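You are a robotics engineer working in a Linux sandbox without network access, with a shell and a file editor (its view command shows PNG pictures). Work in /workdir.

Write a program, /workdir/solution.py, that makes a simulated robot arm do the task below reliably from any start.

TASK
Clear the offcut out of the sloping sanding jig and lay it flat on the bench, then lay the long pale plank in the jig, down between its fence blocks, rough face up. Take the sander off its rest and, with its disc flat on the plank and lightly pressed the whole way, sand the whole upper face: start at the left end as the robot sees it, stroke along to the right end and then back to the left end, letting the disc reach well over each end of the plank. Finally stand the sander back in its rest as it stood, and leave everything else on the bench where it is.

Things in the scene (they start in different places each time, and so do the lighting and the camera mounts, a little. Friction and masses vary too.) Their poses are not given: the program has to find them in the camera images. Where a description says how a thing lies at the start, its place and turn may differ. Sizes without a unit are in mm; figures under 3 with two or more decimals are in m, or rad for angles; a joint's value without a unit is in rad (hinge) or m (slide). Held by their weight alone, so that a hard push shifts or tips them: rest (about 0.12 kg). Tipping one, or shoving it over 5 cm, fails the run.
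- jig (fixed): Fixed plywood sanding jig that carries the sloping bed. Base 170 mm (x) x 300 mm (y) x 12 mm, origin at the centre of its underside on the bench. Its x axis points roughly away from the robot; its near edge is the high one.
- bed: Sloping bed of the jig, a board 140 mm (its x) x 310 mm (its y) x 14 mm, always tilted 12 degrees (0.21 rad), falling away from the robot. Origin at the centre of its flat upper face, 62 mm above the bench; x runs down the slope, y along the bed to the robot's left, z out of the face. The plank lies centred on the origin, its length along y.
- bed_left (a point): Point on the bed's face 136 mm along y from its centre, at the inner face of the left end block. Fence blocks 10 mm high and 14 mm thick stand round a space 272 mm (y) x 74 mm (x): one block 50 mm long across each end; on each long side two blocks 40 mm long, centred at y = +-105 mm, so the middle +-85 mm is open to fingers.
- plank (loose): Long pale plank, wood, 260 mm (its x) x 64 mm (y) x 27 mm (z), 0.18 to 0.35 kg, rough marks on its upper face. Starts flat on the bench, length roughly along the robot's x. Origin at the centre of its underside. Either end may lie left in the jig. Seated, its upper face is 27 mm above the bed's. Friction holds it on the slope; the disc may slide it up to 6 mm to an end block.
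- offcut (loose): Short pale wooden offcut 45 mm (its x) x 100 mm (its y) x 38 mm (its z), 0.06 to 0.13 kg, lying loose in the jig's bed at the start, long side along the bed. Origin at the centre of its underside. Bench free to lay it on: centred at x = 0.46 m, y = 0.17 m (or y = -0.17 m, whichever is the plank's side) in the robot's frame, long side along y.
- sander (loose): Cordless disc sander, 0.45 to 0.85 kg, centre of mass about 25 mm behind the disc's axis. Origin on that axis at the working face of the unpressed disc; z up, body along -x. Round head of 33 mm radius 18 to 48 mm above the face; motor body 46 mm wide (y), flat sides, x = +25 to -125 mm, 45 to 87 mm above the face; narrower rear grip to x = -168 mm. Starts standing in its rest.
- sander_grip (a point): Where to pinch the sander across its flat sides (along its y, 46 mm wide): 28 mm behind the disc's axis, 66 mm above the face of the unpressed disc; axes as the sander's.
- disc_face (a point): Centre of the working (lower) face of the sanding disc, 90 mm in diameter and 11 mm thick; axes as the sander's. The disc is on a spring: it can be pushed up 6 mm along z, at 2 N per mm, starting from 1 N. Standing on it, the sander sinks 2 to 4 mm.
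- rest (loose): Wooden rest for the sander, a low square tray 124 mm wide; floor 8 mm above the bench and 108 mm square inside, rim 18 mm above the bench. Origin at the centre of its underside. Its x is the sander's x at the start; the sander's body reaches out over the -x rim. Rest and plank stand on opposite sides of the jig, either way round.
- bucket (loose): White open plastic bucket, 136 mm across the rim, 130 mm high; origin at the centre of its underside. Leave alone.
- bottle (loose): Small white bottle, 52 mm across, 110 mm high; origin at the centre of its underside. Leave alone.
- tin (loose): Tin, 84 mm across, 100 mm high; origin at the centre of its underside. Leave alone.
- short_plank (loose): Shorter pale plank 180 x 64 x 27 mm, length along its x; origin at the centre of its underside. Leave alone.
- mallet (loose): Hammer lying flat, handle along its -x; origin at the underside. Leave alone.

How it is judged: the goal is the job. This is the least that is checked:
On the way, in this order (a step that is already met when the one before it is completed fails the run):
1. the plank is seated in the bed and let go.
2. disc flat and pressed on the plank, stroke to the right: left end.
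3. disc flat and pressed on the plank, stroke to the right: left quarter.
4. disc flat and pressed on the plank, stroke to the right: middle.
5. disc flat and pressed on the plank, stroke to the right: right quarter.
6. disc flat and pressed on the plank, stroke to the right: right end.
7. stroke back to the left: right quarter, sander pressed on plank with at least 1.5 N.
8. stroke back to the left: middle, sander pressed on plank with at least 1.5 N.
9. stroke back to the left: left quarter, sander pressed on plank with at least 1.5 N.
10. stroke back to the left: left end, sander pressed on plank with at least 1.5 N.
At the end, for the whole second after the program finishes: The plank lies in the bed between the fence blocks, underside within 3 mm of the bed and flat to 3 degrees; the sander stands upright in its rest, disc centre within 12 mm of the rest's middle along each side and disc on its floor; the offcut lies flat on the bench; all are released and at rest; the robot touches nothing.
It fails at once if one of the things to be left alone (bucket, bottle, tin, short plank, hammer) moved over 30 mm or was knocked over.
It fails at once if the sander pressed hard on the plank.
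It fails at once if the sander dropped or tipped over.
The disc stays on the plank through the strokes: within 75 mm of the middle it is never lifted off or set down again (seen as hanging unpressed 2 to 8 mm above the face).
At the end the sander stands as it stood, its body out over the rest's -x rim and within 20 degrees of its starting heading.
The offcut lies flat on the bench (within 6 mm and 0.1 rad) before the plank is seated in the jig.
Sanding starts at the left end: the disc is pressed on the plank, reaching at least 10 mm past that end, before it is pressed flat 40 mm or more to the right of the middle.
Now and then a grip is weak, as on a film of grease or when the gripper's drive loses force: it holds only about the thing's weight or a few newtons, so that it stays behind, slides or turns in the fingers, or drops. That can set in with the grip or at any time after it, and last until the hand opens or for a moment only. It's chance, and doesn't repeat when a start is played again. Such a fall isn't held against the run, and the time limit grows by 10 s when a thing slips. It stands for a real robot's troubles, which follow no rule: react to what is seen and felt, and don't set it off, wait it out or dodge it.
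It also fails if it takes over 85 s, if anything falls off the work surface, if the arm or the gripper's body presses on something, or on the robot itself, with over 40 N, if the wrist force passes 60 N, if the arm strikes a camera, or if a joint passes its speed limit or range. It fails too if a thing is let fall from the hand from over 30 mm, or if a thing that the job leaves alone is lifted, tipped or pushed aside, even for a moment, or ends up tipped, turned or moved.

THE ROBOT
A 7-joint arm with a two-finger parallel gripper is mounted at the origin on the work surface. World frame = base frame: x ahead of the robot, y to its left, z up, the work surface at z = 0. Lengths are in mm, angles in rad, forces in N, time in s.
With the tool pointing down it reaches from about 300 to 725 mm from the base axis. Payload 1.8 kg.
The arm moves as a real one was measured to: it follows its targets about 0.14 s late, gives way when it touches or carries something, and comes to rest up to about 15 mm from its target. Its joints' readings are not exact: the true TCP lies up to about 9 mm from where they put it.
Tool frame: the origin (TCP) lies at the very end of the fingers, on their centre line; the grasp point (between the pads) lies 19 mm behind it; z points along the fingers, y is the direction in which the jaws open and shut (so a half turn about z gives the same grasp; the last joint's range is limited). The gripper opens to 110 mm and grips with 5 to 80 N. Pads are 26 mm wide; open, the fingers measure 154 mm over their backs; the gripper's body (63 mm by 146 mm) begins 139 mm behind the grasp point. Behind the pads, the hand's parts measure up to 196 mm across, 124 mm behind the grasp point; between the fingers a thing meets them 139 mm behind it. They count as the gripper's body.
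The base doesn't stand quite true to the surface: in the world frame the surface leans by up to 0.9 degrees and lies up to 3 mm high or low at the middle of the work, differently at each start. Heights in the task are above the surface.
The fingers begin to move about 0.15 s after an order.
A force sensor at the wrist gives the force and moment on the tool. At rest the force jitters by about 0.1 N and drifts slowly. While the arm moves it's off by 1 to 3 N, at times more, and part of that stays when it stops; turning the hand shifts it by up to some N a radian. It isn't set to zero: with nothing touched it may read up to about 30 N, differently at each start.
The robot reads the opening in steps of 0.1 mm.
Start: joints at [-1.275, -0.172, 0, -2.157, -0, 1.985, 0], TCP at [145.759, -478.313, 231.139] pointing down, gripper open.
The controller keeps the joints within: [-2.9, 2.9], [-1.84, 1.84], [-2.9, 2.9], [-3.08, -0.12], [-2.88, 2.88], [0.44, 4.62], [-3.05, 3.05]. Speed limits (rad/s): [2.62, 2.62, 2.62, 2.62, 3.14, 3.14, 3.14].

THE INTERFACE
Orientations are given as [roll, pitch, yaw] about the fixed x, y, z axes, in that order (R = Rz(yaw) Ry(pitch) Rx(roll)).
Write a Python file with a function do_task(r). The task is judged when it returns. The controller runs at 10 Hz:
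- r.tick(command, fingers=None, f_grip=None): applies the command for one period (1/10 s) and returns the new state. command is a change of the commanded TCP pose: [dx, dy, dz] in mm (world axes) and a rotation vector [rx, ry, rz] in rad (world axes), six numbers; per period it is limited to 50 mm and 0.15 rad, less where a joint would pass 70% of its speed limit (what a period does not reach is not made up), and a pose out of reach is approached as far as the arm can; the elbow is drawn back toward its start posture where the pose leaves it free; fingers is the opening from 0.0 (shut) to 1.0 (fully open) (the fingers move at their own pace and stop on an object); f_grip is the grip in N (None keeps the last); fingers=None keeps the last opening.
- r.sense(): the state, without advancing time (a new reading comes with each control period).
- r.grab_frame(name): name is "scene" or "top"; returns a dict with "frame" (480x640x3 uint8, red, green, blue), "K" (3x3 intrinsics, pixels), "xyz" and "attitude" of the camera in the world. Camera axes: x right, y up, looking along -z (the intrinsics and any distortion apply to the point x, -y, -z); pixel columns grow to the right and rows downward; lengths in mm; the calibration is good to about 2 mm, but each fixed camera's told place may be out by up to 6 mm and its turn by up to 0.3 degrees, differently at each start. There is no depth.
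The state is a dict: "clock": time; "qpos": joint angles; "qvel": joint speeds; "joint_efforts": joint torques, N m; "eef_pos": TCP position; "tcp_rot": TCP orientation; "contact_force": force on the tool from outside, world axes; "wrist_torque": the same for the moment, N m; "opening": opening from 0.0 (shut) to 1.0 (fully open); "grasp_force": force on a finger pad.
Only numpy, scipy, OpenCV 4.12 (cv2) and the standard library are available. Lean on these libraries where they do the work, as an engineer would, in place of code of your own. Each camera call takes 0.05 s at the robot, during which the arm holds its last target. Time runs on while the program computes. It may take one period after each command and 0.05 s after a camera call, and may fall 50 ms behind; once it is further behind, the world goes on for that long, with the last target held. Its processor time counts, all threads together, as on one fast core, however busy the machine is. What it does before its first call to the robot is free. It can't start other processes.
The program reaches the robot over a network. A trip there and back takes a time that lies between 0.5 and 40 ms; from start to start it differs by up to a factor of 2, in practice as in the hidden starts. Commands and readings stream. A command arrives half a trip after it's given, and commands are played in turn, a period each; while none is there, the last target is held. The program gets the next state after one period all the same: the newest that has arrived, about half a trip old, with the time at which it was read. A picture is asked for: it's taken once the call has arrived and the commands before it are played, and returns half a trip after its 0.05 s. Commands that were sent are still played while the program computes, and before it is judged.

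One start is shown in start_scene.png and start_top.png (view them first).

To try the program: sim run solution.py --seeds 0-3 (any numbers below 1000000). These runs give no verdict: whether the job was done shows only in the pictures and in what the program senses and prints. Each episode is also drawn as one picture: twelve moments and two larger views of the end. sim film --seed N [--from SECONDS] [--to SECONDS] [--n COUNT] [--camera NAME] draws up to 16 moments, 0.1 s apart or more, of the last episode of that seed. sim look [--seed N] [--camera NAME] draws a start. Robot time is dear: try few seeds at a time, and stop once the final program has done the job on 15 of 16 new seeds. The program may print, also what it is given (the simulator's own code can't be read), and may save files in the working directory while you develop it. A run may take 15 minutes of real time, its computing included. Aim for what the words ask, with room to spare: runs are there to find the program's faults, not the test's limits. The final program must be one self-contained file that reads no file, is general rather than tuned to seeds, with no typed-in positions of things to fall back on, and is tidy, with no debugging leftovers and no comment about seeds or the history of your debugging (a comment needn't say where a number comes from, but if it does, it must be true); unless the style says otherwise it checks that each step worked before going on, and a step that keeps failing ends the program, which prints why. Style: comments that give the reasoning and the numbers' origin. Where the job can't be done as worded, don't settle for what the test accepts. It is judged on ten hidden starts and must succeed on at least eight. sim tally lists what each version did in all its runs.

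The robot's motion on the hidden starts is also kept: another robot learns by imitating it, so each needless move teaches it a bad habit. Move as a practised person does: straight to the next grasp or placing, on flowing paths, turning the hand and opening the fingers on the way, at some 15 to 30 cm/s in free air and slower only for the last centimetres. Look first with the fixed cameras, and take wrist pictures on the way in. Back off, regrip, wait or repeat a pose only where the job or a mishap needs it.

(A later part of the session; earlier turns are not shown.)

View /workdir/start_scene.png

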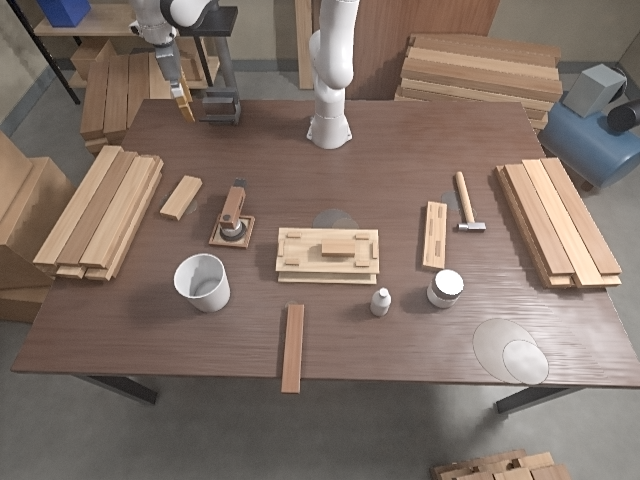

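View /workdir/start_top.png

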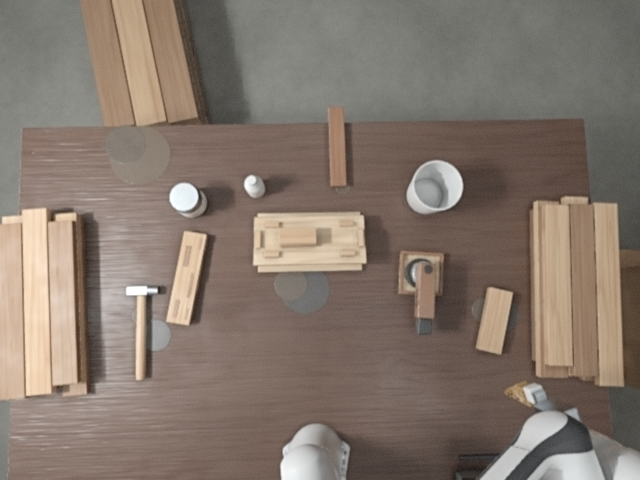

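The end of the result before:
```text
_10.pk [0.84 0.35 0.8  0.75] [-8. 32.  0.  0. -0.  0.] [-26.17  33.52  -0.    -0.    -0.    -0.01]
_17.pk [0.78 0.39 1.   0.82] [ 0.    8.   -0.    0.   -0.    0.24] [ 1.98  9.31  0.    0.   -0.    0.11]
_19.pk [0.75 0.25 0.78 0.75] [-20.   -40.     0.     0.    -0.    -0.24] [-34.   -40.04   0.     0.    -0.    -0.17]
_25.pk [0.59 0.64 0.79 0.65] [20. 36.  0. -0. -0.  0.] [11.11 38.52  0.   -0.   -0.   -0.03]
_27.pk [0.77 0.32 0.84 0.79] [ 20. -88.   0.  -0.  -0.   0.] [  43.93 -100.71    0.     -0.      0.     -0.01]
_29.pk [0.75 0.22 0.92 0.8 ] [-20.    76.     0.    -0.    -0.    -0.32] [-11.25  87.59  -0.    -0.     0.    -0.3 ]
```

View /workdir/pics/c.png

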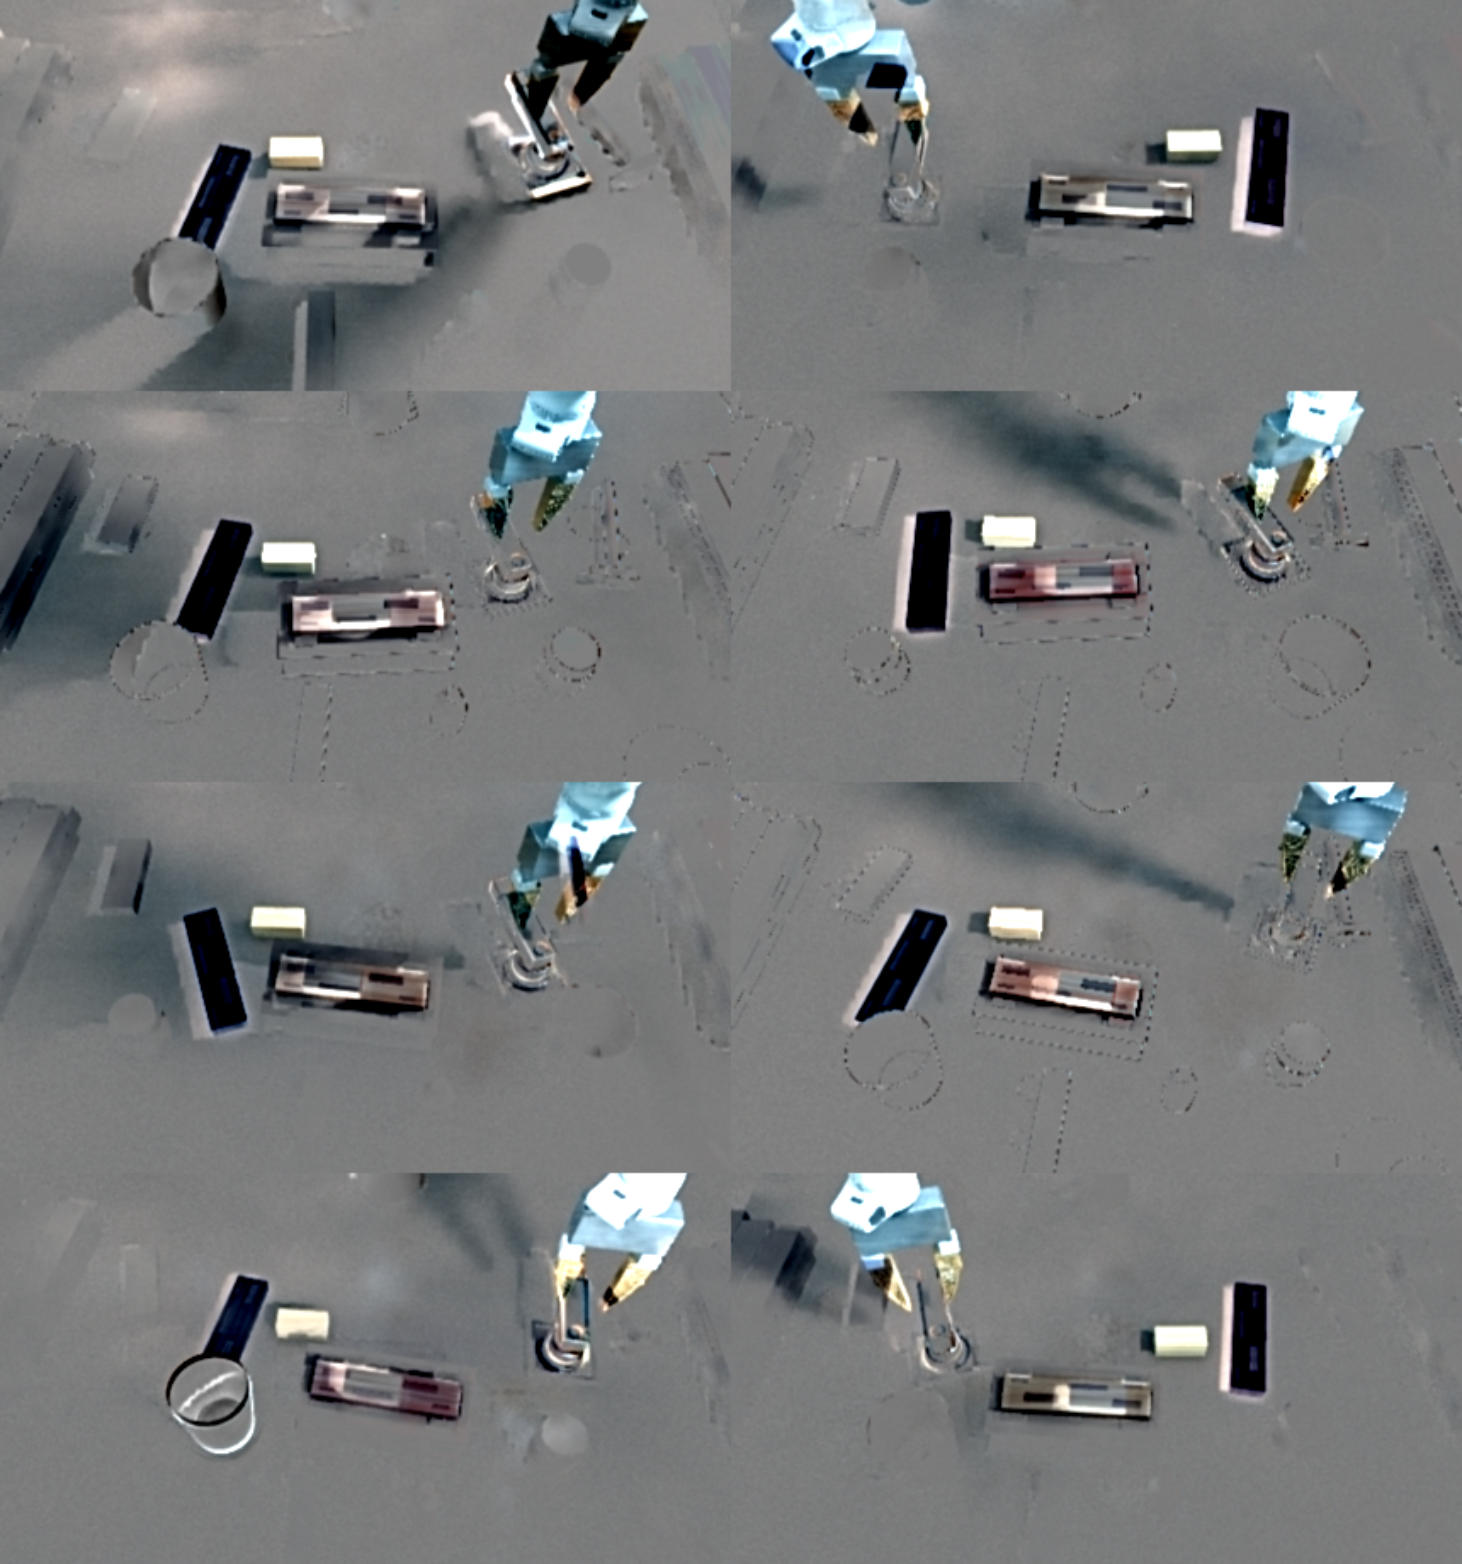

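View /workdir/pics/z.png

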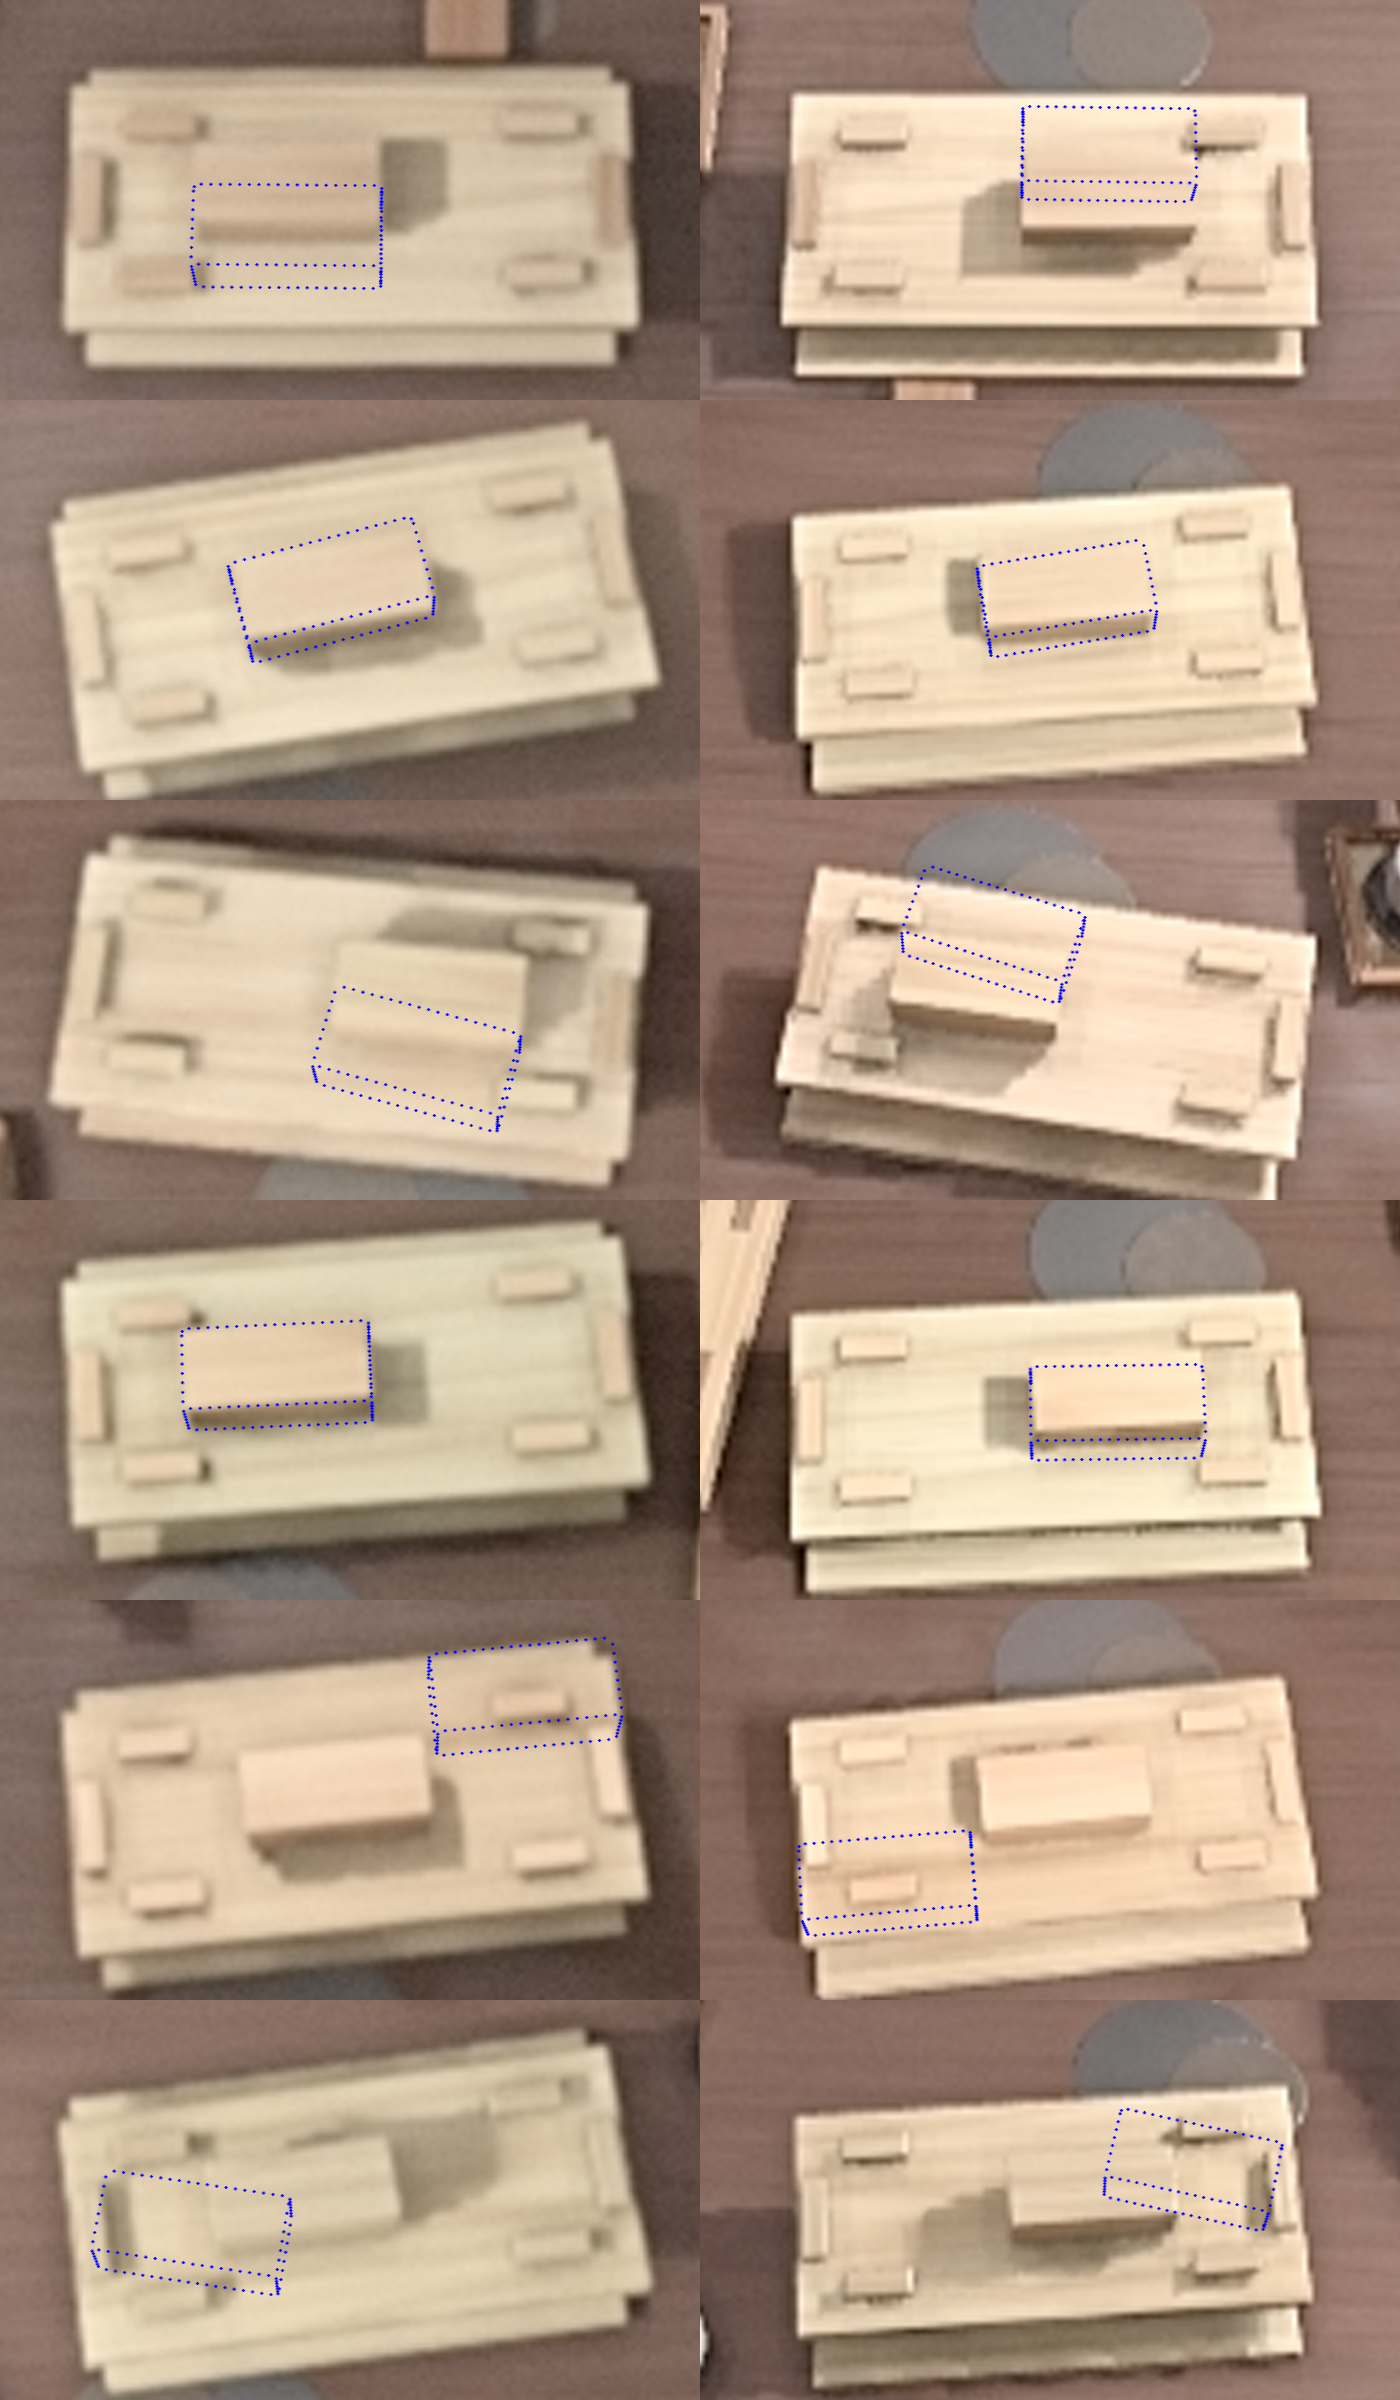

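```bash
cd /workdir && cat -n solution.py | sed -n 1,520p
```

```bash
cd /workdir && cat -n solution.py | sed -n 520,1100p
```

```bash
cd /workdir && cat dev/wrap.py dev/sv.py dev/t6.py dev/lg.py dev/flt.py; sim tally | tail -30
```

```text
     1	"""Clear the jig, seat the plank, sand it and put the sander back.
     2	
     3	Both cameras survey the bench once. From then on the arm hides the work from
     4	the top camera, so the scene camera checks each step and measures how things sit
     5	in the fingers. The plank has only 5 mm of play between the fence blocks, less
     6	than the errors of the cameras and of the arm's readings, so those errors are
     7	measured along the way: by seeing the gripper's body and by touching down.
     8	Units are mm, rad, N and s unless said otherwise.
     9	"""
    10	from collections import deque
    11	
    12	import cv2
    13	import numpy as np
    14	from numpy.linalg import inv, norm
    15	from scipy.optimize import approx_fprime
    16	from scipy.spatial.transform import Rotation
    17	
    18	cv2.setNumThreads(1)  # all threads' processor time is charged, so more gain nothing
    19	
    20	
    21	class Mishap(Exception):
    22	    """A step went wrong in a way that another try may mend."""
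    23	
    24	
    25	class Failed(Exception):
    26	    """The job cannot go on."""
    27	
    28	
    29	# ------------------------------------------------------------------ geometry
    30	
    31	def pose(x=0.0, y=0.0, z=0.0, rx=0.0, ry=0.0, rz=0.0):
    32	    """4x4 pose from a position and a rotation vector."""
    33	    T = np.eye(4)
    34	    T[:3, :3] = cv2.Rodrigues(np.array([rx, ry, rz], float))[0]
    35	    T[:3, 3] = x, y, z
    36	    return T
    37	
    38	
    39	def pose_rpy(xyz, rpy):
    40	    T = pose(*xyz)
    41	    T[:3, :3] = Rotation.from_euler("xyz", rpy).as_matrix()
    42	    return T
    43	
    44	
    45	def twist(T):
    46	    """The six numbers from which pose() makes T."""
    47	    return np.r_[T[:3, 3], Rotation.from_matrix(T[:3, :3]).as_rotvec()]
    48	
    49	
    50	def difference(A, B):
    51	    """Shift and turn, in world axes, that take B to A."""
    52	    return np.r_[A[:3, 3] - B[:3, 3], twist(A @ inv(B))[3:]]
    53	
    54	
    55	def apply(T, points):
    56	    return np.asarray(points) @ T[:3, :3].T + T[:3, 3]
    57	
    58	
    59	def heading(T):
    60	    return np.arctan2(T[1, 0], T[0, 0])
    61	
    62	
    63	def tilt(T):
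    64	    return np.arccos(np.clip(T[2, 2], -1, 1))
    65	
    66	
    67	def backed(T, distance):
    68	    """The tool pose T, drawn back along the fingers."""
    69	    return T @ pose(z=-distance)
    70	
    71	
    72	def raised(T, height):
    73	    """The tool pose T, drawn back along the fingers until it is at least this high."""
    74	    return backed(T, max(height - T[2, 3], 0) / -T[2, 2])
    75	
    76	
    77	SAME = np.eye(4)
    78	DOWN = pose(rx=np.pi)  # the tool, pointing down at a thing, jaws across the thing's y
    79	HALF_TURN = pose(rz=np.pi)
    80	
    81	
    82	class Shape:
    83	    """A thing's outline: boxes (x0, x1, y0, y1, z0, z1[, frame]) and upright
    84	    cylinders (radius, z0, z1), with points sampled along their edges."""
    85	
    86	    def __init__(self, boxes, cylinders=(), step=7.0):
    87	        self.solids, rows = [], []
    88	        for box in boxes:
    89	            lo, hi = np.array(box[0:6:2], float), np.array(box[1:6:2], float)
    90	            T = (box[6] if len(box) > 6 else SAME) @ pose(*(lo + hi) / 2)
    91	            half, axes = (hi - lo) / 2, T[:3, :3].T
    92	            self.solids.append((T, half))
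    93	            for k in np.flatnonzero(half > 8):
    94	                i, j = (k + 1) % 3, (k + 2) % 3
    95	                reach = half[k] - 4  # corners are blurred: stay clear of them
    96	                for t in np.linspace(-reach, reach, int(2 * reach / step) + 1):
    97	                    for a, b in ((1, 1), (1, -1), (-1, 1), (-1, -1)):
    98	                        n1, n2 = a * axes[i], b * axes[j]
    99	                        rows.append((T[:3, 3] + t * axes[k] + half[i] * n1 + half[j] * n2, axes[k], n1, n2))
   100	        up = np.array([0, 0, 1.0])
   101	        for radius, z0, z1 in cylinders:
   102	            half = np.array([0.9 * radius, 0.4 * radius, (z1 - z0) / 2])
   103	            for turn in np.arange(4) * np.pi / 4:  # four crossed boxes fill the circle
   104	                self.solids.append((pose(z=(z0 + z1) / 2, rz=turn), half))
   105	            for a in np.arange(0, 2 * np.pi, 0.8 * step / radius):
   106	                out = np.array([np.cos(a), np.sin(a), 0])
   107	                rows.append((radius * out + z0 * up, np.cross(up, out), out, -up))
   108	                rows.append((radius * out + z1 * up, np.cross(up, out), out, up))
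   109	        # Each edge point has its tangent and the normals of the two faces that meet there.
   110	        self.points, self.tangents, self.n1, self.n2 = np.array(rows).transpose(1, 0, 2)
   111	
   112	
   113	# Sizes are the task's. What it leaves out was read off the camera pictures: the
   114	# section of the sander's rear grip, the button on its top, the gripper's grey
   115	# box, and the wrist and fingers (which matter only for what they hide).
   116	BED = pose(z=62, ry=np.radians(12))
   117	JIG = Shape([(-85, 85, -150, 150, 0, 12), (-70, 70, -155, 155, -14, 0, BED)]
   118	            + [(-25, 25, y, y + 14, 0, 10, BED) for y in (-150, 136)]
   119	            + [(x, x + 14, y, y + 40, 0, 10, BED) for x in (-51, 37) for y in (-125, 85)])
   120	PLANK = Shape([(-130, 130, -32, 32, 0, 27)], step=5.0)
   121	OFFCUT = Shape([(-22.5, 22.5, -50, 50, 0, 38)], step=5.0)
   122	REST = Shape([(-62, 62, y, y + 8, 0, 18) for y in (-62, 54)]
   123	             + [(x, x + 8, -62, 62, 0, 18) for x in (-62, 54)])
   124	SANDER = Shape([(-125, 25, -23, 23, 45, 87), (-168, -125, -19, 19, 49, 83)],
   125	               [(45, 1, 11), (33, 18, 48), (11, 87, 89)])
   126	HAND = Shape([(-25, 25, -73, 73, -230.5, -158)], step=5.0)
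   127	WRIST = Shape([(0, 92, -30, 30, -300, -255, pose(rz=np.pi / 4)), (-60, 60, -60, 60, -520, -330)],
   128	              [(46, -330, -240)])
   129	FINGER = Shape([(-14, 14, 0, 42, -158, -60), (-14, 14, 0, 20, -60, 0)])
   130	SUNK = pose(z=-3)  # the standing sander sinks 2 to 4 mm onto its spring
   131	IN_REST = pose(z=8) @ SUNK
   132	
   133	
   134	# -------------------------------------------------------------------- vision
   135	
   136	GREY, WOOD, PINK = range(3)
   137	
   138	
   139	class View:
   140	    """One picture, with the camera's pose and the colour channels used here."""
   141	
   142	    def __init__(self, shot, correction):
   143	        self.K = np.asarray(shot["K"]) * [1, -1, -1]  # the camera looks along -z, y up
   144	        self.T = pose_rpy(shot["xyz"], shot["attitude"]) @ correction
   145	        # Green minus blue is high on pale wood and low on the bench, in glare too;
   146	        # red minus green tells the pinker blocks from the jig's yellow plywood.
   147	        mix = np.float32([[0.3, 0.6, 0.1], [0, 1, -1], [1, -1, 0]])
   148	        self.image = cv2.transform(shot["frame"].astype(np.float32), mix)
   149	
   150	    def project(self, points, T):
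   151	        q = apply(inv(self.T) @ T, points) @ self.K.T
   152	        return q[..., :2] / q[..., 2:]
   153	
   154	
   155	def slab(channel, z, hx, hy, margin=14):
   156	    """Patches (see search) for a rectangle that stands out from a margin round it."""
   157	    share = hx * hy / ((hx + margin) * (hy + margin) - hx * hy)
   158	    return [(channel, z, -hx, hx, -hy, hy, 1 + share),
   159	            (channel, z, -hx - margin, hx + margin, -hy - margin, hy + margin, -1 - share)]
   160	
   161	
   162	JIG_LOOK = slab(WOOD, 45, 80, 155)
   163	# Extra weight on the ends, where the short plank has no wood.
   164	PLANK_LOOK = slab(WOOD, 27, 130, 32) + [(WOOD, 27, x, x + 33, -30, 30, 0.3) for x in (-128, 95)]
   165	# A narrow pink body with a dark button, ending in a grey grip.
   166	SANDER_LOOK = [(WOOD, 84, -122, -18, -20, 20, 1), (WOOD, 84, -164, -130, -16, 16, -0.7),
   167	               (WOOD, 84, -122, -75, 32, 44, -0.15), (WOOD, 84, -122, -75, -44, -32, -0.15),
   168	               (PINK, 84, -122, -18, -20, 20, 0.6), (PINK, 84, -164, -130, -16, 16, -0.4),
   169	               (PINK, 84, -8, 8, -8, 8, -0.2)]
   170	# A wooden tray with the dark disc in it.
   171	REST_LOOK = slab(WOOD, 15, 62, 62) + [(WOOD, 15, -62, 62, -62, 62, 0.6), (WOOD, 15, -34, 34, -34, 34, -0.6)]
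   172	
   173	
   174	def turns(limit):
   175	    """Headings to search; at this spacing the plank's ends are never over 2 pixels out."""
   176	    return np.arange(-limit, limit + 0.01, 0.08)
   177	
   178	
   179	def search(views, plane, window, yaws, patches, cell=4.0):
   180	    """Coarse search for a thing standing on a plane, within window (x0, x1, y0, y1).
   181	
   182	    A patch (channel, height, x0, x1, y0, y1, weight) is a rectangle of the thing;
   183	    the score is the weighted sum of the patches' mean colours. Each is read from
   184	    the pictures flattened at its own height. Returns the best pose and its score.
   185	    """
   186	    pad = int(max(np.hypot(max(map(abs, p[2:4])), max(map(abs, p[4:6]))) for p in patches) / cell) + 1
   187	    x0, y0 = window[0] - pad * cell, window[2] - pad * cell
   188	    size = [int((window[k + 1] - window[k]) / cell) + 2 * pad + 1 for k in (0, 2)]
   189	
   190	    def flatten(view, channel, z):
   191	        H = view.K @ (inv(view.T) @ plane)[:3] @ [[cell, 0, x0], [0, cell, y0], [0, 0, z], [0, 0, 1]]
   192	        return cv2.warpPerspective(view.image[..., channel], H, size, flags=cv2.INTER_LINEAR | cv2.WARP_INVERSE_MAP)
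   193	
   194	    flat = {key: sum(flatten(view, *key) for view in views) / len(views) for key in {p[:2] for p in patches}}
   195	    gx, gy = np.meshgrid(*[np.arange(-pad, pad + 1, dtype=np.float32) * cell] * 2)
   196	    best, best_score = None, -np.inf
   197	    for yaw in yaws:
   198	        c, s = float(np.cos(yaw)), float(np.sin(yaw))
   199	        u, v = c * gx + s * gy, c * gy - s * gx
   200	        kernels = dict.fromkeys(flat, 0)
   201	        for channel, z, u0, u1, v0, v1, weight in patches:
   202	            inside = np.clip(np.min([u - u0, u1 - u, v - v0, v1 - v], 0) / cell + 0.5, 0, 1)
   203	            kernels[channel, z] = kernels[channel, z] + inside * (weight / inside.sum())
   204	        scores = sum(cv2.matchTemplate(flat[key], np.float32(kernels[key]), cv2.TM_CCORR) for key in flat)
   205	        _, score, _, (i, j) = cv2.minMaxLoc(scores)
   206	        if score > best_score:
   207	            best, best_score = plane @ pose(window[0] + i * cell, window[2] + j * cell, rz=yaw), score
   208	    return best, best_score
   209	
   210	
   211	def hidden(eye, points, solids):
   212	    """Which points have one of the solids between them and the eye."""
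   213	    frames = inv(np.array([T for T, _ in solids]))
   214	    half = np.array([h for _, h in solids])[:, None] - 0.4  # an edge must not hide itself
   215	    start = points @ frames[:, :3, :3].transpose(0, 2, 1) + frames[:, None, :3, 3]
   216	    ray = (frames[:, :3, :3] @ eye + frames[:, :3, 3])[:, None] - start + 1e-9
   217	    a, b = (-half - start) / ray, (half - start) / ray
   218	    enter, leave = np.minimum(a, b).max(2), np.maximum(a, b).min(2)
   219	    return ((leave > enter) & (leave > 0)).any(0)
   220	
   221	
   222	def match_edges(view, shape, T, solids, play, doubt):
   223	    """Find the picture's edge at each visible edge point of a thing expected at T.
   224	
   225	    With play > 0, the thing is first shifted (up to play pixels) and turned as a
   226	    whole onto the strongest edges, so that no side settles on a neighbouring edge.
   227	    doubt is the covariance of that shift, in pixels.
   228	    Returns the points matched, their edges as lines (normal, distance from the
   229	    picture's origin), weights, and the number of points that ought to have matched.
   230	    """
   231	    sight = apply(inv(T), view.T[:3, 3]) - shape.points
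   232	    faces = (np.sum(sight * shape.n1, 1) > 0).astype(int) + (np.sum(sight * shape.n2, 1) > 0)
   233	    seen = np.flatnonzero(faces)
   234	    seen = seen[~hidden(view.T[:3, 3], apply(T, shape.points[seen]), solids)]
   235	    if len(seen) < 5:
   236	        return np.zeros((0, 3)), np.zeros((0, 2)), np.zeros(0), np.zeros(0), 0
   237	    points, rows, crease = shape.points[seen], np.arange(len(seen)), faces[seen] == 2
   238	    at = view.project(points, T)
   239	    along = view.project(points + shape.tangents[seen], T) - at
   240	    along /= norm(along, axis=1, keepdims=True)
   241	    normal = along[:, ::-1] * [1, -1]
   242	    offsets = np.arange(-2 * play - 3, 2 * play + 3.1, 0.5)
   243	    grid = at[:, None] + offsets[:, None] * normal[:, None]
   244	    profile = sum(cv2.remap(view.image, np.float32(grid + k * along[:, None]), None, cv2.INTER_CUBIC)
   245	                  for k in (-1, 0, 1)) / 3
   246	    # Colour counts three times: it is fainter than brightness, but shadows have little of it.
   247	    slope = norm((profile[:, 2:] - profile[:, :-2]) * [1, 3, 3], axis=2)
   248	    before, peak, after, offsets = slope[:, :-2], slope[:, 1:-1], slope[:, 2:], offsets[2:-2]
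   249	    expected = np.zeros(len(at))
   250	    if play:
   251	        spoke = at - at.mean(0)
   252	        lever = (spoke[:, 0] * normal[:, 1] - spoke[:, 1] * normal[:, 0]) / norm(spoke, axis=1).max()
   253	        steps = np.arange(-play, play + 0.1, 0.75)
   254	        tries = np.stack(np.meshgrid(steps, steps, np.arange(-2.0, 2.1)), -1).reshape(-1, 3)
   255	        moves = tries @ np.c_[normal, lever].T
   256	        index = np.clip((2 * (moves - offsets[0]) + 0.5).astype(int), 0, len(offsets) - 1)
   257	        # A block's upper and lower edges are easily taken for each other, so an unlikely
   258	        # shift must fit clearly better: by a sixth at three standard deviations.
   259	        unlikely = np.sum(tries[:, :2] @ inv(doubt) * tries[:, :2], 1)
   260	        expected = moves[(np.sqrt(peak)[rows, index].sum(1) * np.exp(-0.017 * unlikely)).argmax()]
   261	    away = abs(offsets - expected[:, None])
   262	    merit = peak * ((peak > before) & (peak >= after) & (away <= 1.5)) * np.exp(-away ** 2 / 2)
   263	    k = merit.argmax(1)
   264	    # An outline has to stand clear of noise and grain. A crease between two visible
   265	    # faces may not show at all in flat light, so it counts only where it is strong.
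   266	    found = (merit[rows, k] > 0) & (peak[rows, k] > np.where(crease, 20, 9))
   267	    before, peak, after = (a[rows, k][found] for a in (before, peak, after))
   268	    shift = offsets[k[found]] + 0.25 * (before - after) / (before - 2 * peak + after)  # the parabola's top
   269	    return (points[found], normal[found], np.sum(at * normal, 1)[found] + shift,
   270	            np.sqrt(np.minimum(peak / 40, 1)), np.sum(found | ~crease))
   271	
   272	
   273	def fit(views, shapes, arrange, sigma, others=(), play=4.5):
   274	    """Fit shapes to pictures. arrange(x) gives the shapes' poses and the cameras'
   275	    corrections for the unknowns x, which lie about 0 with spread sigma; others are
   276	    (shape, pose) pairs that may be in the way.
   277	
   278	    Returns x and, for each shape, the share of its edge points that lie on an edge.
   279	    """
   280	    x = np.zeros(len(sigma))
   281	    told = [view.T for view in views]
   282	
   283	    def settle(x):
   284	        poses, corrections = arrange(x * sigma)
   285	        for view, T, correction in zip(views, told, corrections):
   286	            view.T = T @ correction
   287	        return poses
   288	
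   289	    def misses(x):
   290	        poses = settle(x)
   291	        return [np.sum(view.project(points, poses[i]) * normal, 1) - distance
   292	                for view, i, points, normal, distance, _, _ in matches]
   293	
   294	    def residuals(x):
   295	        # Neighbouring points share their errors, so each counts as good to 1.2 pixels only.
   296	        return np.r_[np.concatenate(misses(x)) * weight / 1.2, x]
   297	
   298	    def centres(x):
   299	        poses = settle(x)
   300	        return np.ravel([view.project(shape.points.mean(0), T) for view in views for shape, T in zip(shapes, poses)])
   301	
   302	    swings = approx_fprime(x, centres, 1e-3).reshape(len(views), len(shapes), 2, -1)
   303	    doubts = swings @ swings.swapaxes(2, 3) + 0.3 ** 2 * np.eye(2)
   304	    for play in (play, 0, 0, 0):  # match, then take one Gauss-Newton step
   305	        poses = settle(x)
   306	        solids = [(T @ S, half) for shape, T in [*zip(shapes, poses), *others] for S, half in shape.solids]
   307	        matches = [(view, i, *match_edges(view, shape, poses[i], solids, play, doubts[k, i]))
   308	                   for k, view in enumerate(views) for i, shape in enumerate(shapes)]
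   309	        weight = np.concatenate([match[5] for match in matches])
   310	        if not play:
   311	            weight = weight / np.hypot(1, np.concatenate(misses(x)) / 0.6)  # discount stray matches
   312	        x = x - np.linalg.lstsq(approx_fprime(x, residuals, 1e-3), residuals(x), rcond=None)[0]
   313	        left = misses(x)
   314	    good, total = np.zeros((2, len(shapes)))
   315	    for (_, i, *_, count), miss in zip(matches, left):
   316	        good[i] += np.sum(abs(miss) < 0.8)
   317	        total[i] += count
   318	    return x * sigma, good / np.maximum(total, 20)
   319	
   320	
   321	def top_face(view, channel, block, T):
   322	    """One channel over a block's upper face, in rows that run along its x."""
   323	    hx, hy, top = block.points.max(0) - [8, 8, 0]
   324	    grid = np.stack(np.meshgrid(np.arange(-hx, hx, 4), np.arange(-hy, hy, 3), top), -1)[:, :, 0]
   325	    return cv2.remap(view.image[..., channel], np.float32(view.project(grid, T)), None, cv2.INTER_LINEAR)
   326	
   327	
   328	def mottling(view, T):
   329	    """The share of the plank's upper face that is clearly darker than the grain line it
   330	    lies on. The rough marks make it about 0.2."""
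   331	    grey = top_face(view, GREY, PLANK, T)
   332	    return np.mean(grey < 0.93 * np.median(grey, 1, keepdims=True))
   333	
   334	
   335	SEEN = 0.5  # share of edge points that must match; true fits give about 0.6 to 1
   336	# Spreads for refit(): a thing lying on a known plane, and one lying anyhow.
   337	SLIDING = np.array([6, 6, 0, 0, 0, 0.05])
   338	ANYHOW = np.array([10, 10, 10, 0.1, 0.1, 0.1])
   339	
   340	
   341	# ----------------------------------------------------------------------- arm
   342	
   343	STROKE = 110.0
   344	# Modified Denavit-Hartenberg rows (a, d, alpha) in m and the last joint's distance
   345	# from the TCP; they reproduce the TCP that the robot reports.
   346	LINKS = [(0, 0.333, 0), (0, 0, -np.pi / 2), (0, 0.316, np.pi / 2), (0.0825, 0, np.pi / 2),
   347	         (-0.0825, 0.384, -np.pi / 2), (0, 0, np.pi / 2), (0.088, 0, np.pi / 2)]
   348	TOOL = 0.3483
   349	# The arm is a soft spring with sticky joints. These figures (SI units) were fitted to
   350	# logged moves and scaled to its sag under the sander: at the flange for shifting
   351	# and for turning, then for each joint.
   352	STIFFNESS = 520, 32, np.array([94, 32, 83, 39, 75, 39, 24])
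   353	DAMPING = 51, 4.8, np.array([12.4, 8.8, 12.1, 8.9, 6.9, 3.6, 3.0])
   354	FRICTION = np.array([2.5, 1.05, 0.95, 1.55, 1.9, 0.7, 0.85])
   355	INERTIA = 6.2, 0, np.array([1.0, 1.3, 1.0, 0.26, 0.2, 0.2, 0.16])  # a lumped stand-in for the links
   356	ELBOW_RETURN = 0.8  # rate at which the controller draws joint 3 back to zero
   357	TO_SI = np.repeat([1e-3, 1], 3)
   358	
   359	
   360	def lead(q, velocity, acceleration, error, load):
   361	    """How far the commanded pose must lead the wanted one to overcome the arm's
   362	    damping, inertia and friction and to carry a load."""
   363	    frames = [SAME]
   364	    for (a, d, alpha), angle in zip(LINKS, q):
   365	        frames.append(frames[-1] @ pose(x=a, rx=alpha) @ pose(z=d, rz=angle))
   366	    axes, origins = np.array(frames[1:])[:, :3, 2:].transpose(2, 0, 1)
   367	    flange, tip = (np.cross(axes, origins[-1] + length * axes[-1] - origins) for length in (0.13, TOOL))
   368	    J = np.c_[tip, axes].T
   369	    undo = np.linalg.pinv(J)
   370	    K, D, M = (a * flange @ flange.T + b * axes @ axes.T + np.diag(c) for a, b, c in (STIFFNESS, DAMPING, INERTIA))
   371	    speeds = undo @ (velocity * TO_SI) - ELBOW_RETURN * q[2] * (np.eye(7) - undo @ J)[2]
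   372	    # Friction is also countered toward any remaining error, or a stuck joint would
   373	    # stay stuck; countering only 90% of it keeps the arm from hunting.
   374	    sense = np.tanh((speeds + 4 * undo @ (error * TO_SI)) / 0.03)
   375	    torque = D @ speeds + M @ undo @ (acceleration * TO_SI) + 0.9 * FRICTION * sense + J[2] * load
   376	    return J @ np.linalg.solve(K, torque) / TO_SI
   377	
   378	
   379	def to_coordinates(T):
   380	    """Position and roll, pitch, yaw from pointing down: paths are straight in these."""
   381	    return np.r_[T[:3, 3], Rotation.from_matrix((T @ DOWN)[:3, :3]).as_euler("xyz")]
   382	
   383	
   384	def from_coordinates(c):
   385	    return pose_rpy(c[:3], c[3:]) @ DOWN
   386	
   387	
   388	class Offset:
   389	    """Where the cameras' world has the TCP, less where the joints' readings put it.
   390	
   391	    It varies slowly over the bench, so it is a Gaussian process: some 4 mm in common
   392	    and some 3 mm that changes over 300 mm, together the size of the task's error limits.
   393	    """
   394	
   395	    USUAL = np.array([-3.0, 0.0, -4.0])  # about what touches and sightings have shown on average
   396	
   397	    def __init__(self):
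   398	        self.notes = np.zeros((0, 8))  # place, direction, offset along it, its spread
   399	        self.pull = np.zeros((0, 3))
   400	
   401	    @staticmethod
   402	    def kernel(a, b):
   403	        return 4.0 ** 2 + 3.0 ** 2 * np.exp(-0.5 * np.sum((a - b) ** 2, -1) / 300 ** 2)
   404	
   405	    def at(self, place):
   406	        return self.USUAL + self.kernel(self.notes[:, :3], place) @ self.pull
   407	
   408	    def note(self, place, direction, value, spread):
   409	        """Take in a measurement of the offset along one direction."""
   410	        self.notes = np.vstack([self.notes, np.r_[place, direction, value, spread]])
   411	        places, H, value, spread = self.notes[:, :3], self.notes[:, 3:6], self.notes[:, 6], self.notes[:, 7]
   412	        covariance = self.kernel(places[:, None], places) * (H @ H.T) + np.diag(spread ** 2)
   413	        self.pull = H * np.linalg.solve(covariance, value - H @ self.USUAL)[:, None]
   414	
   415	
   416	class Arm:
   417	    """Streams smooth, corrected motion. All poses given to it are in the cameras' world."""
   418	
   419	    # Straight legs are averaged over half a second, which rounds their corners and
   420	    # eases their ends: one move flows into the next without a stop.
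   421	    SMOOTH = np.array([1, 2, 2, 2, 1]) / 8
   422	
   423	    def __init__(self, r):
   424	        self.r, self.state, self.offset = r, r.sense(), Offset()
   425	        self.sent = self.reading()
   426	        self.error, self.trims = np.zeros(6), deque([np.zeros(6)] * 3, 3)
   427	        self.forces = deque([self.state["contact_force"]] * 10, 10)
   428	        self.opening, self.grip = STROKE, 40.0
   429	        self.width = None  # the gap between the fingers, while they hold a thing
   430	        self.load, self.bumped = 0.0, -np.inf
   431	        self.halt(to_coordinates(self.sent))
   432	
   433	    def reading(self):
   434	        return pose_rpy(self.state["eef_pos"], self.state["tcp_rot"])
   435	
   436	    def tcp(self):
   437	        return pose(*self.offset.at(self.state["eef_pos"])) @ self.reading()
   438	
   439	    def gap(self):
   440	        return self.state["opening"] * STROKE
   441	
   442	    def force(self, count=2):
   443	        return np.mean(list(self.forces)[-count:], 0)
   444	
   445	    def push(self):
   446	        """The force's latest change; the sensor's zero wanders, so only changes are trusted."""
   447	        return self.forces[-1] - np.median(list(self.forces)[:-2], 0)
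   448	
   449	    def weak(self):
   450	        """Whether the fingers press with clearly less than they were told to."""
   451	        return self.state["grasp_force"] < 0.8 * self.grip
   452	
   453	    def slipped(self):
   454	        """Whether the thing has moved on the soft pads: a firm grip keeps its gap to about 0.2 mm."""
   455	        return abs(self.gap() - self.width) > 0.4
   456	
   457	    def parts(self):
   458	        """The hand's shapes and poses, for what they hide."""
   459	        T, out = self.tcp(), pose(y=self.gap() / 2)
   460	        return [(HAND, T), (WRIST, T), (FINGER, T @ out), (FINGER, T @ HALF_TURN @ out)]
   461	
   462	    def halt(self, c):
   463	        """Drop what is left of the path and hold these coordinates."""
   464	        self.trail, self.wanted = deque([c] * 5, 5), deque([c] * 3, 3)
   465	
   466	    def step(self, c=None, nudge=(0, 0, 0)):
   467	        """One control period toward coordinates c (or the last ones), shifted by nudge."""
   468	        self.trail.append(self.trail[-1] if c is None else c)
   469	        self.wanted.append(self.SMOOTH @ self.trail + np.r_[nudge, 0, 0, 0])
   470	        last, now, ahead = map(from_coordinates, self.wanted)
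   471	        come, go = difference(now, last), difference(ahead, now)
   472	        # The gains are about half of those at which the fitted arm model begins to ring.
   473	        extra = (lead(self.state["qpos"], (come + go) / 0.2, (go - come) / 0.01, self.error, self.load)
   474	                 + 0.55 * self.error + self.trims[-1])
   475	        target = pose(*(now[:3, 3] + extra[:3]), *extra[3:]) @ pose(*-now[:3, 3]) @ now
   476	        self.state = self.r.tick(difference(target, self.sent), self.opening / STROKE, self.grip)
   477	        self.sent = target
   478	        self.forces.append(self.state["contact_force"])
   479	        # Led like this, the arm is read half a period behind the wanted pose.
   480	        self.error = difference(from_coordinates((self.wanted[0] + self.wanted[1]) / 2), self.reading())
   481	        limit = np.repeat([20, 0.08], 3)
   482	        self.trims.append(np.clip(self.trims[-1] + 0.2 * self.error, -limit, limit))
   483	        if self.width and self.gap() < self.width - 12:
   484	            self.width, self.load = None, 0.0
   485	            raise Mishap("it slipped out of the fingers")
   486	        # 16 N is about twice the heaviest sander, and well under the 40 N allowed.
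   487	        if norm(self.push()) > 16 and self.state["clock"] > self.bumped + 0.8:  # not the easing of the last bump
   488	            self.bumped = self.state["clock"]
   489	            self.yield_to(self.push() / norm(self.push()), 8)
   490	            raise Mishap("the hand ran into something")
   491	
   492	    def yield_to(self, direction, gap=0.0):
   493	        """Stop against a contact that pushes this way, and stop leaning on it."""
   494	        c = self.wanted[1].copy()
   495	        c[:3] += direction * ((self.state["eef_pos"] - c[:3]) @ direction + gap)
   496	        self.halt(c)
   497	        self.error = np.zeros(6)
   498	        self.trims.extend([self.trims[0]] * 3)
   499	        self.forces.extend([self.forces[-1]] * 10)
   500	
   501	    def line(self, T, speed):
   502	        """Coordinates, a period apart, from the path's end so far to T; the hand turns at up to 1 rad/s."""
   503	        start, end = self.trail[-1], to_coordinates(pose(*-self.offset.at(T[:3, 3])) @ T)
   504	        seconds = max(norm((end - start)[:3]) / speed, norm((end - start)[3:]))
   505	        return list(np.linspace(start, end, max(round(seconds * 10), 1) + 1)[1:])
   506	
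   507	    def move(self, T, speed=280):
   508	        for c in self.line(T, speed):
   509	            self.step(c)
   510	
   511	    def settle(self, within):
   512	        """Let the path run out."""
   513	        for k in range(12):
   514	            self.step()
   515	            if k >= 3 and norm(self.trail[-1][:3] - self.state["eef_pos"]) < within:
   516	                return
   517	
   518	    def feel(self, T, beyond=15):
   519	        """Creep along the fingers through T until something pushes back.
   520	        Returns how far short of T that was, or None if nothing did."""
```

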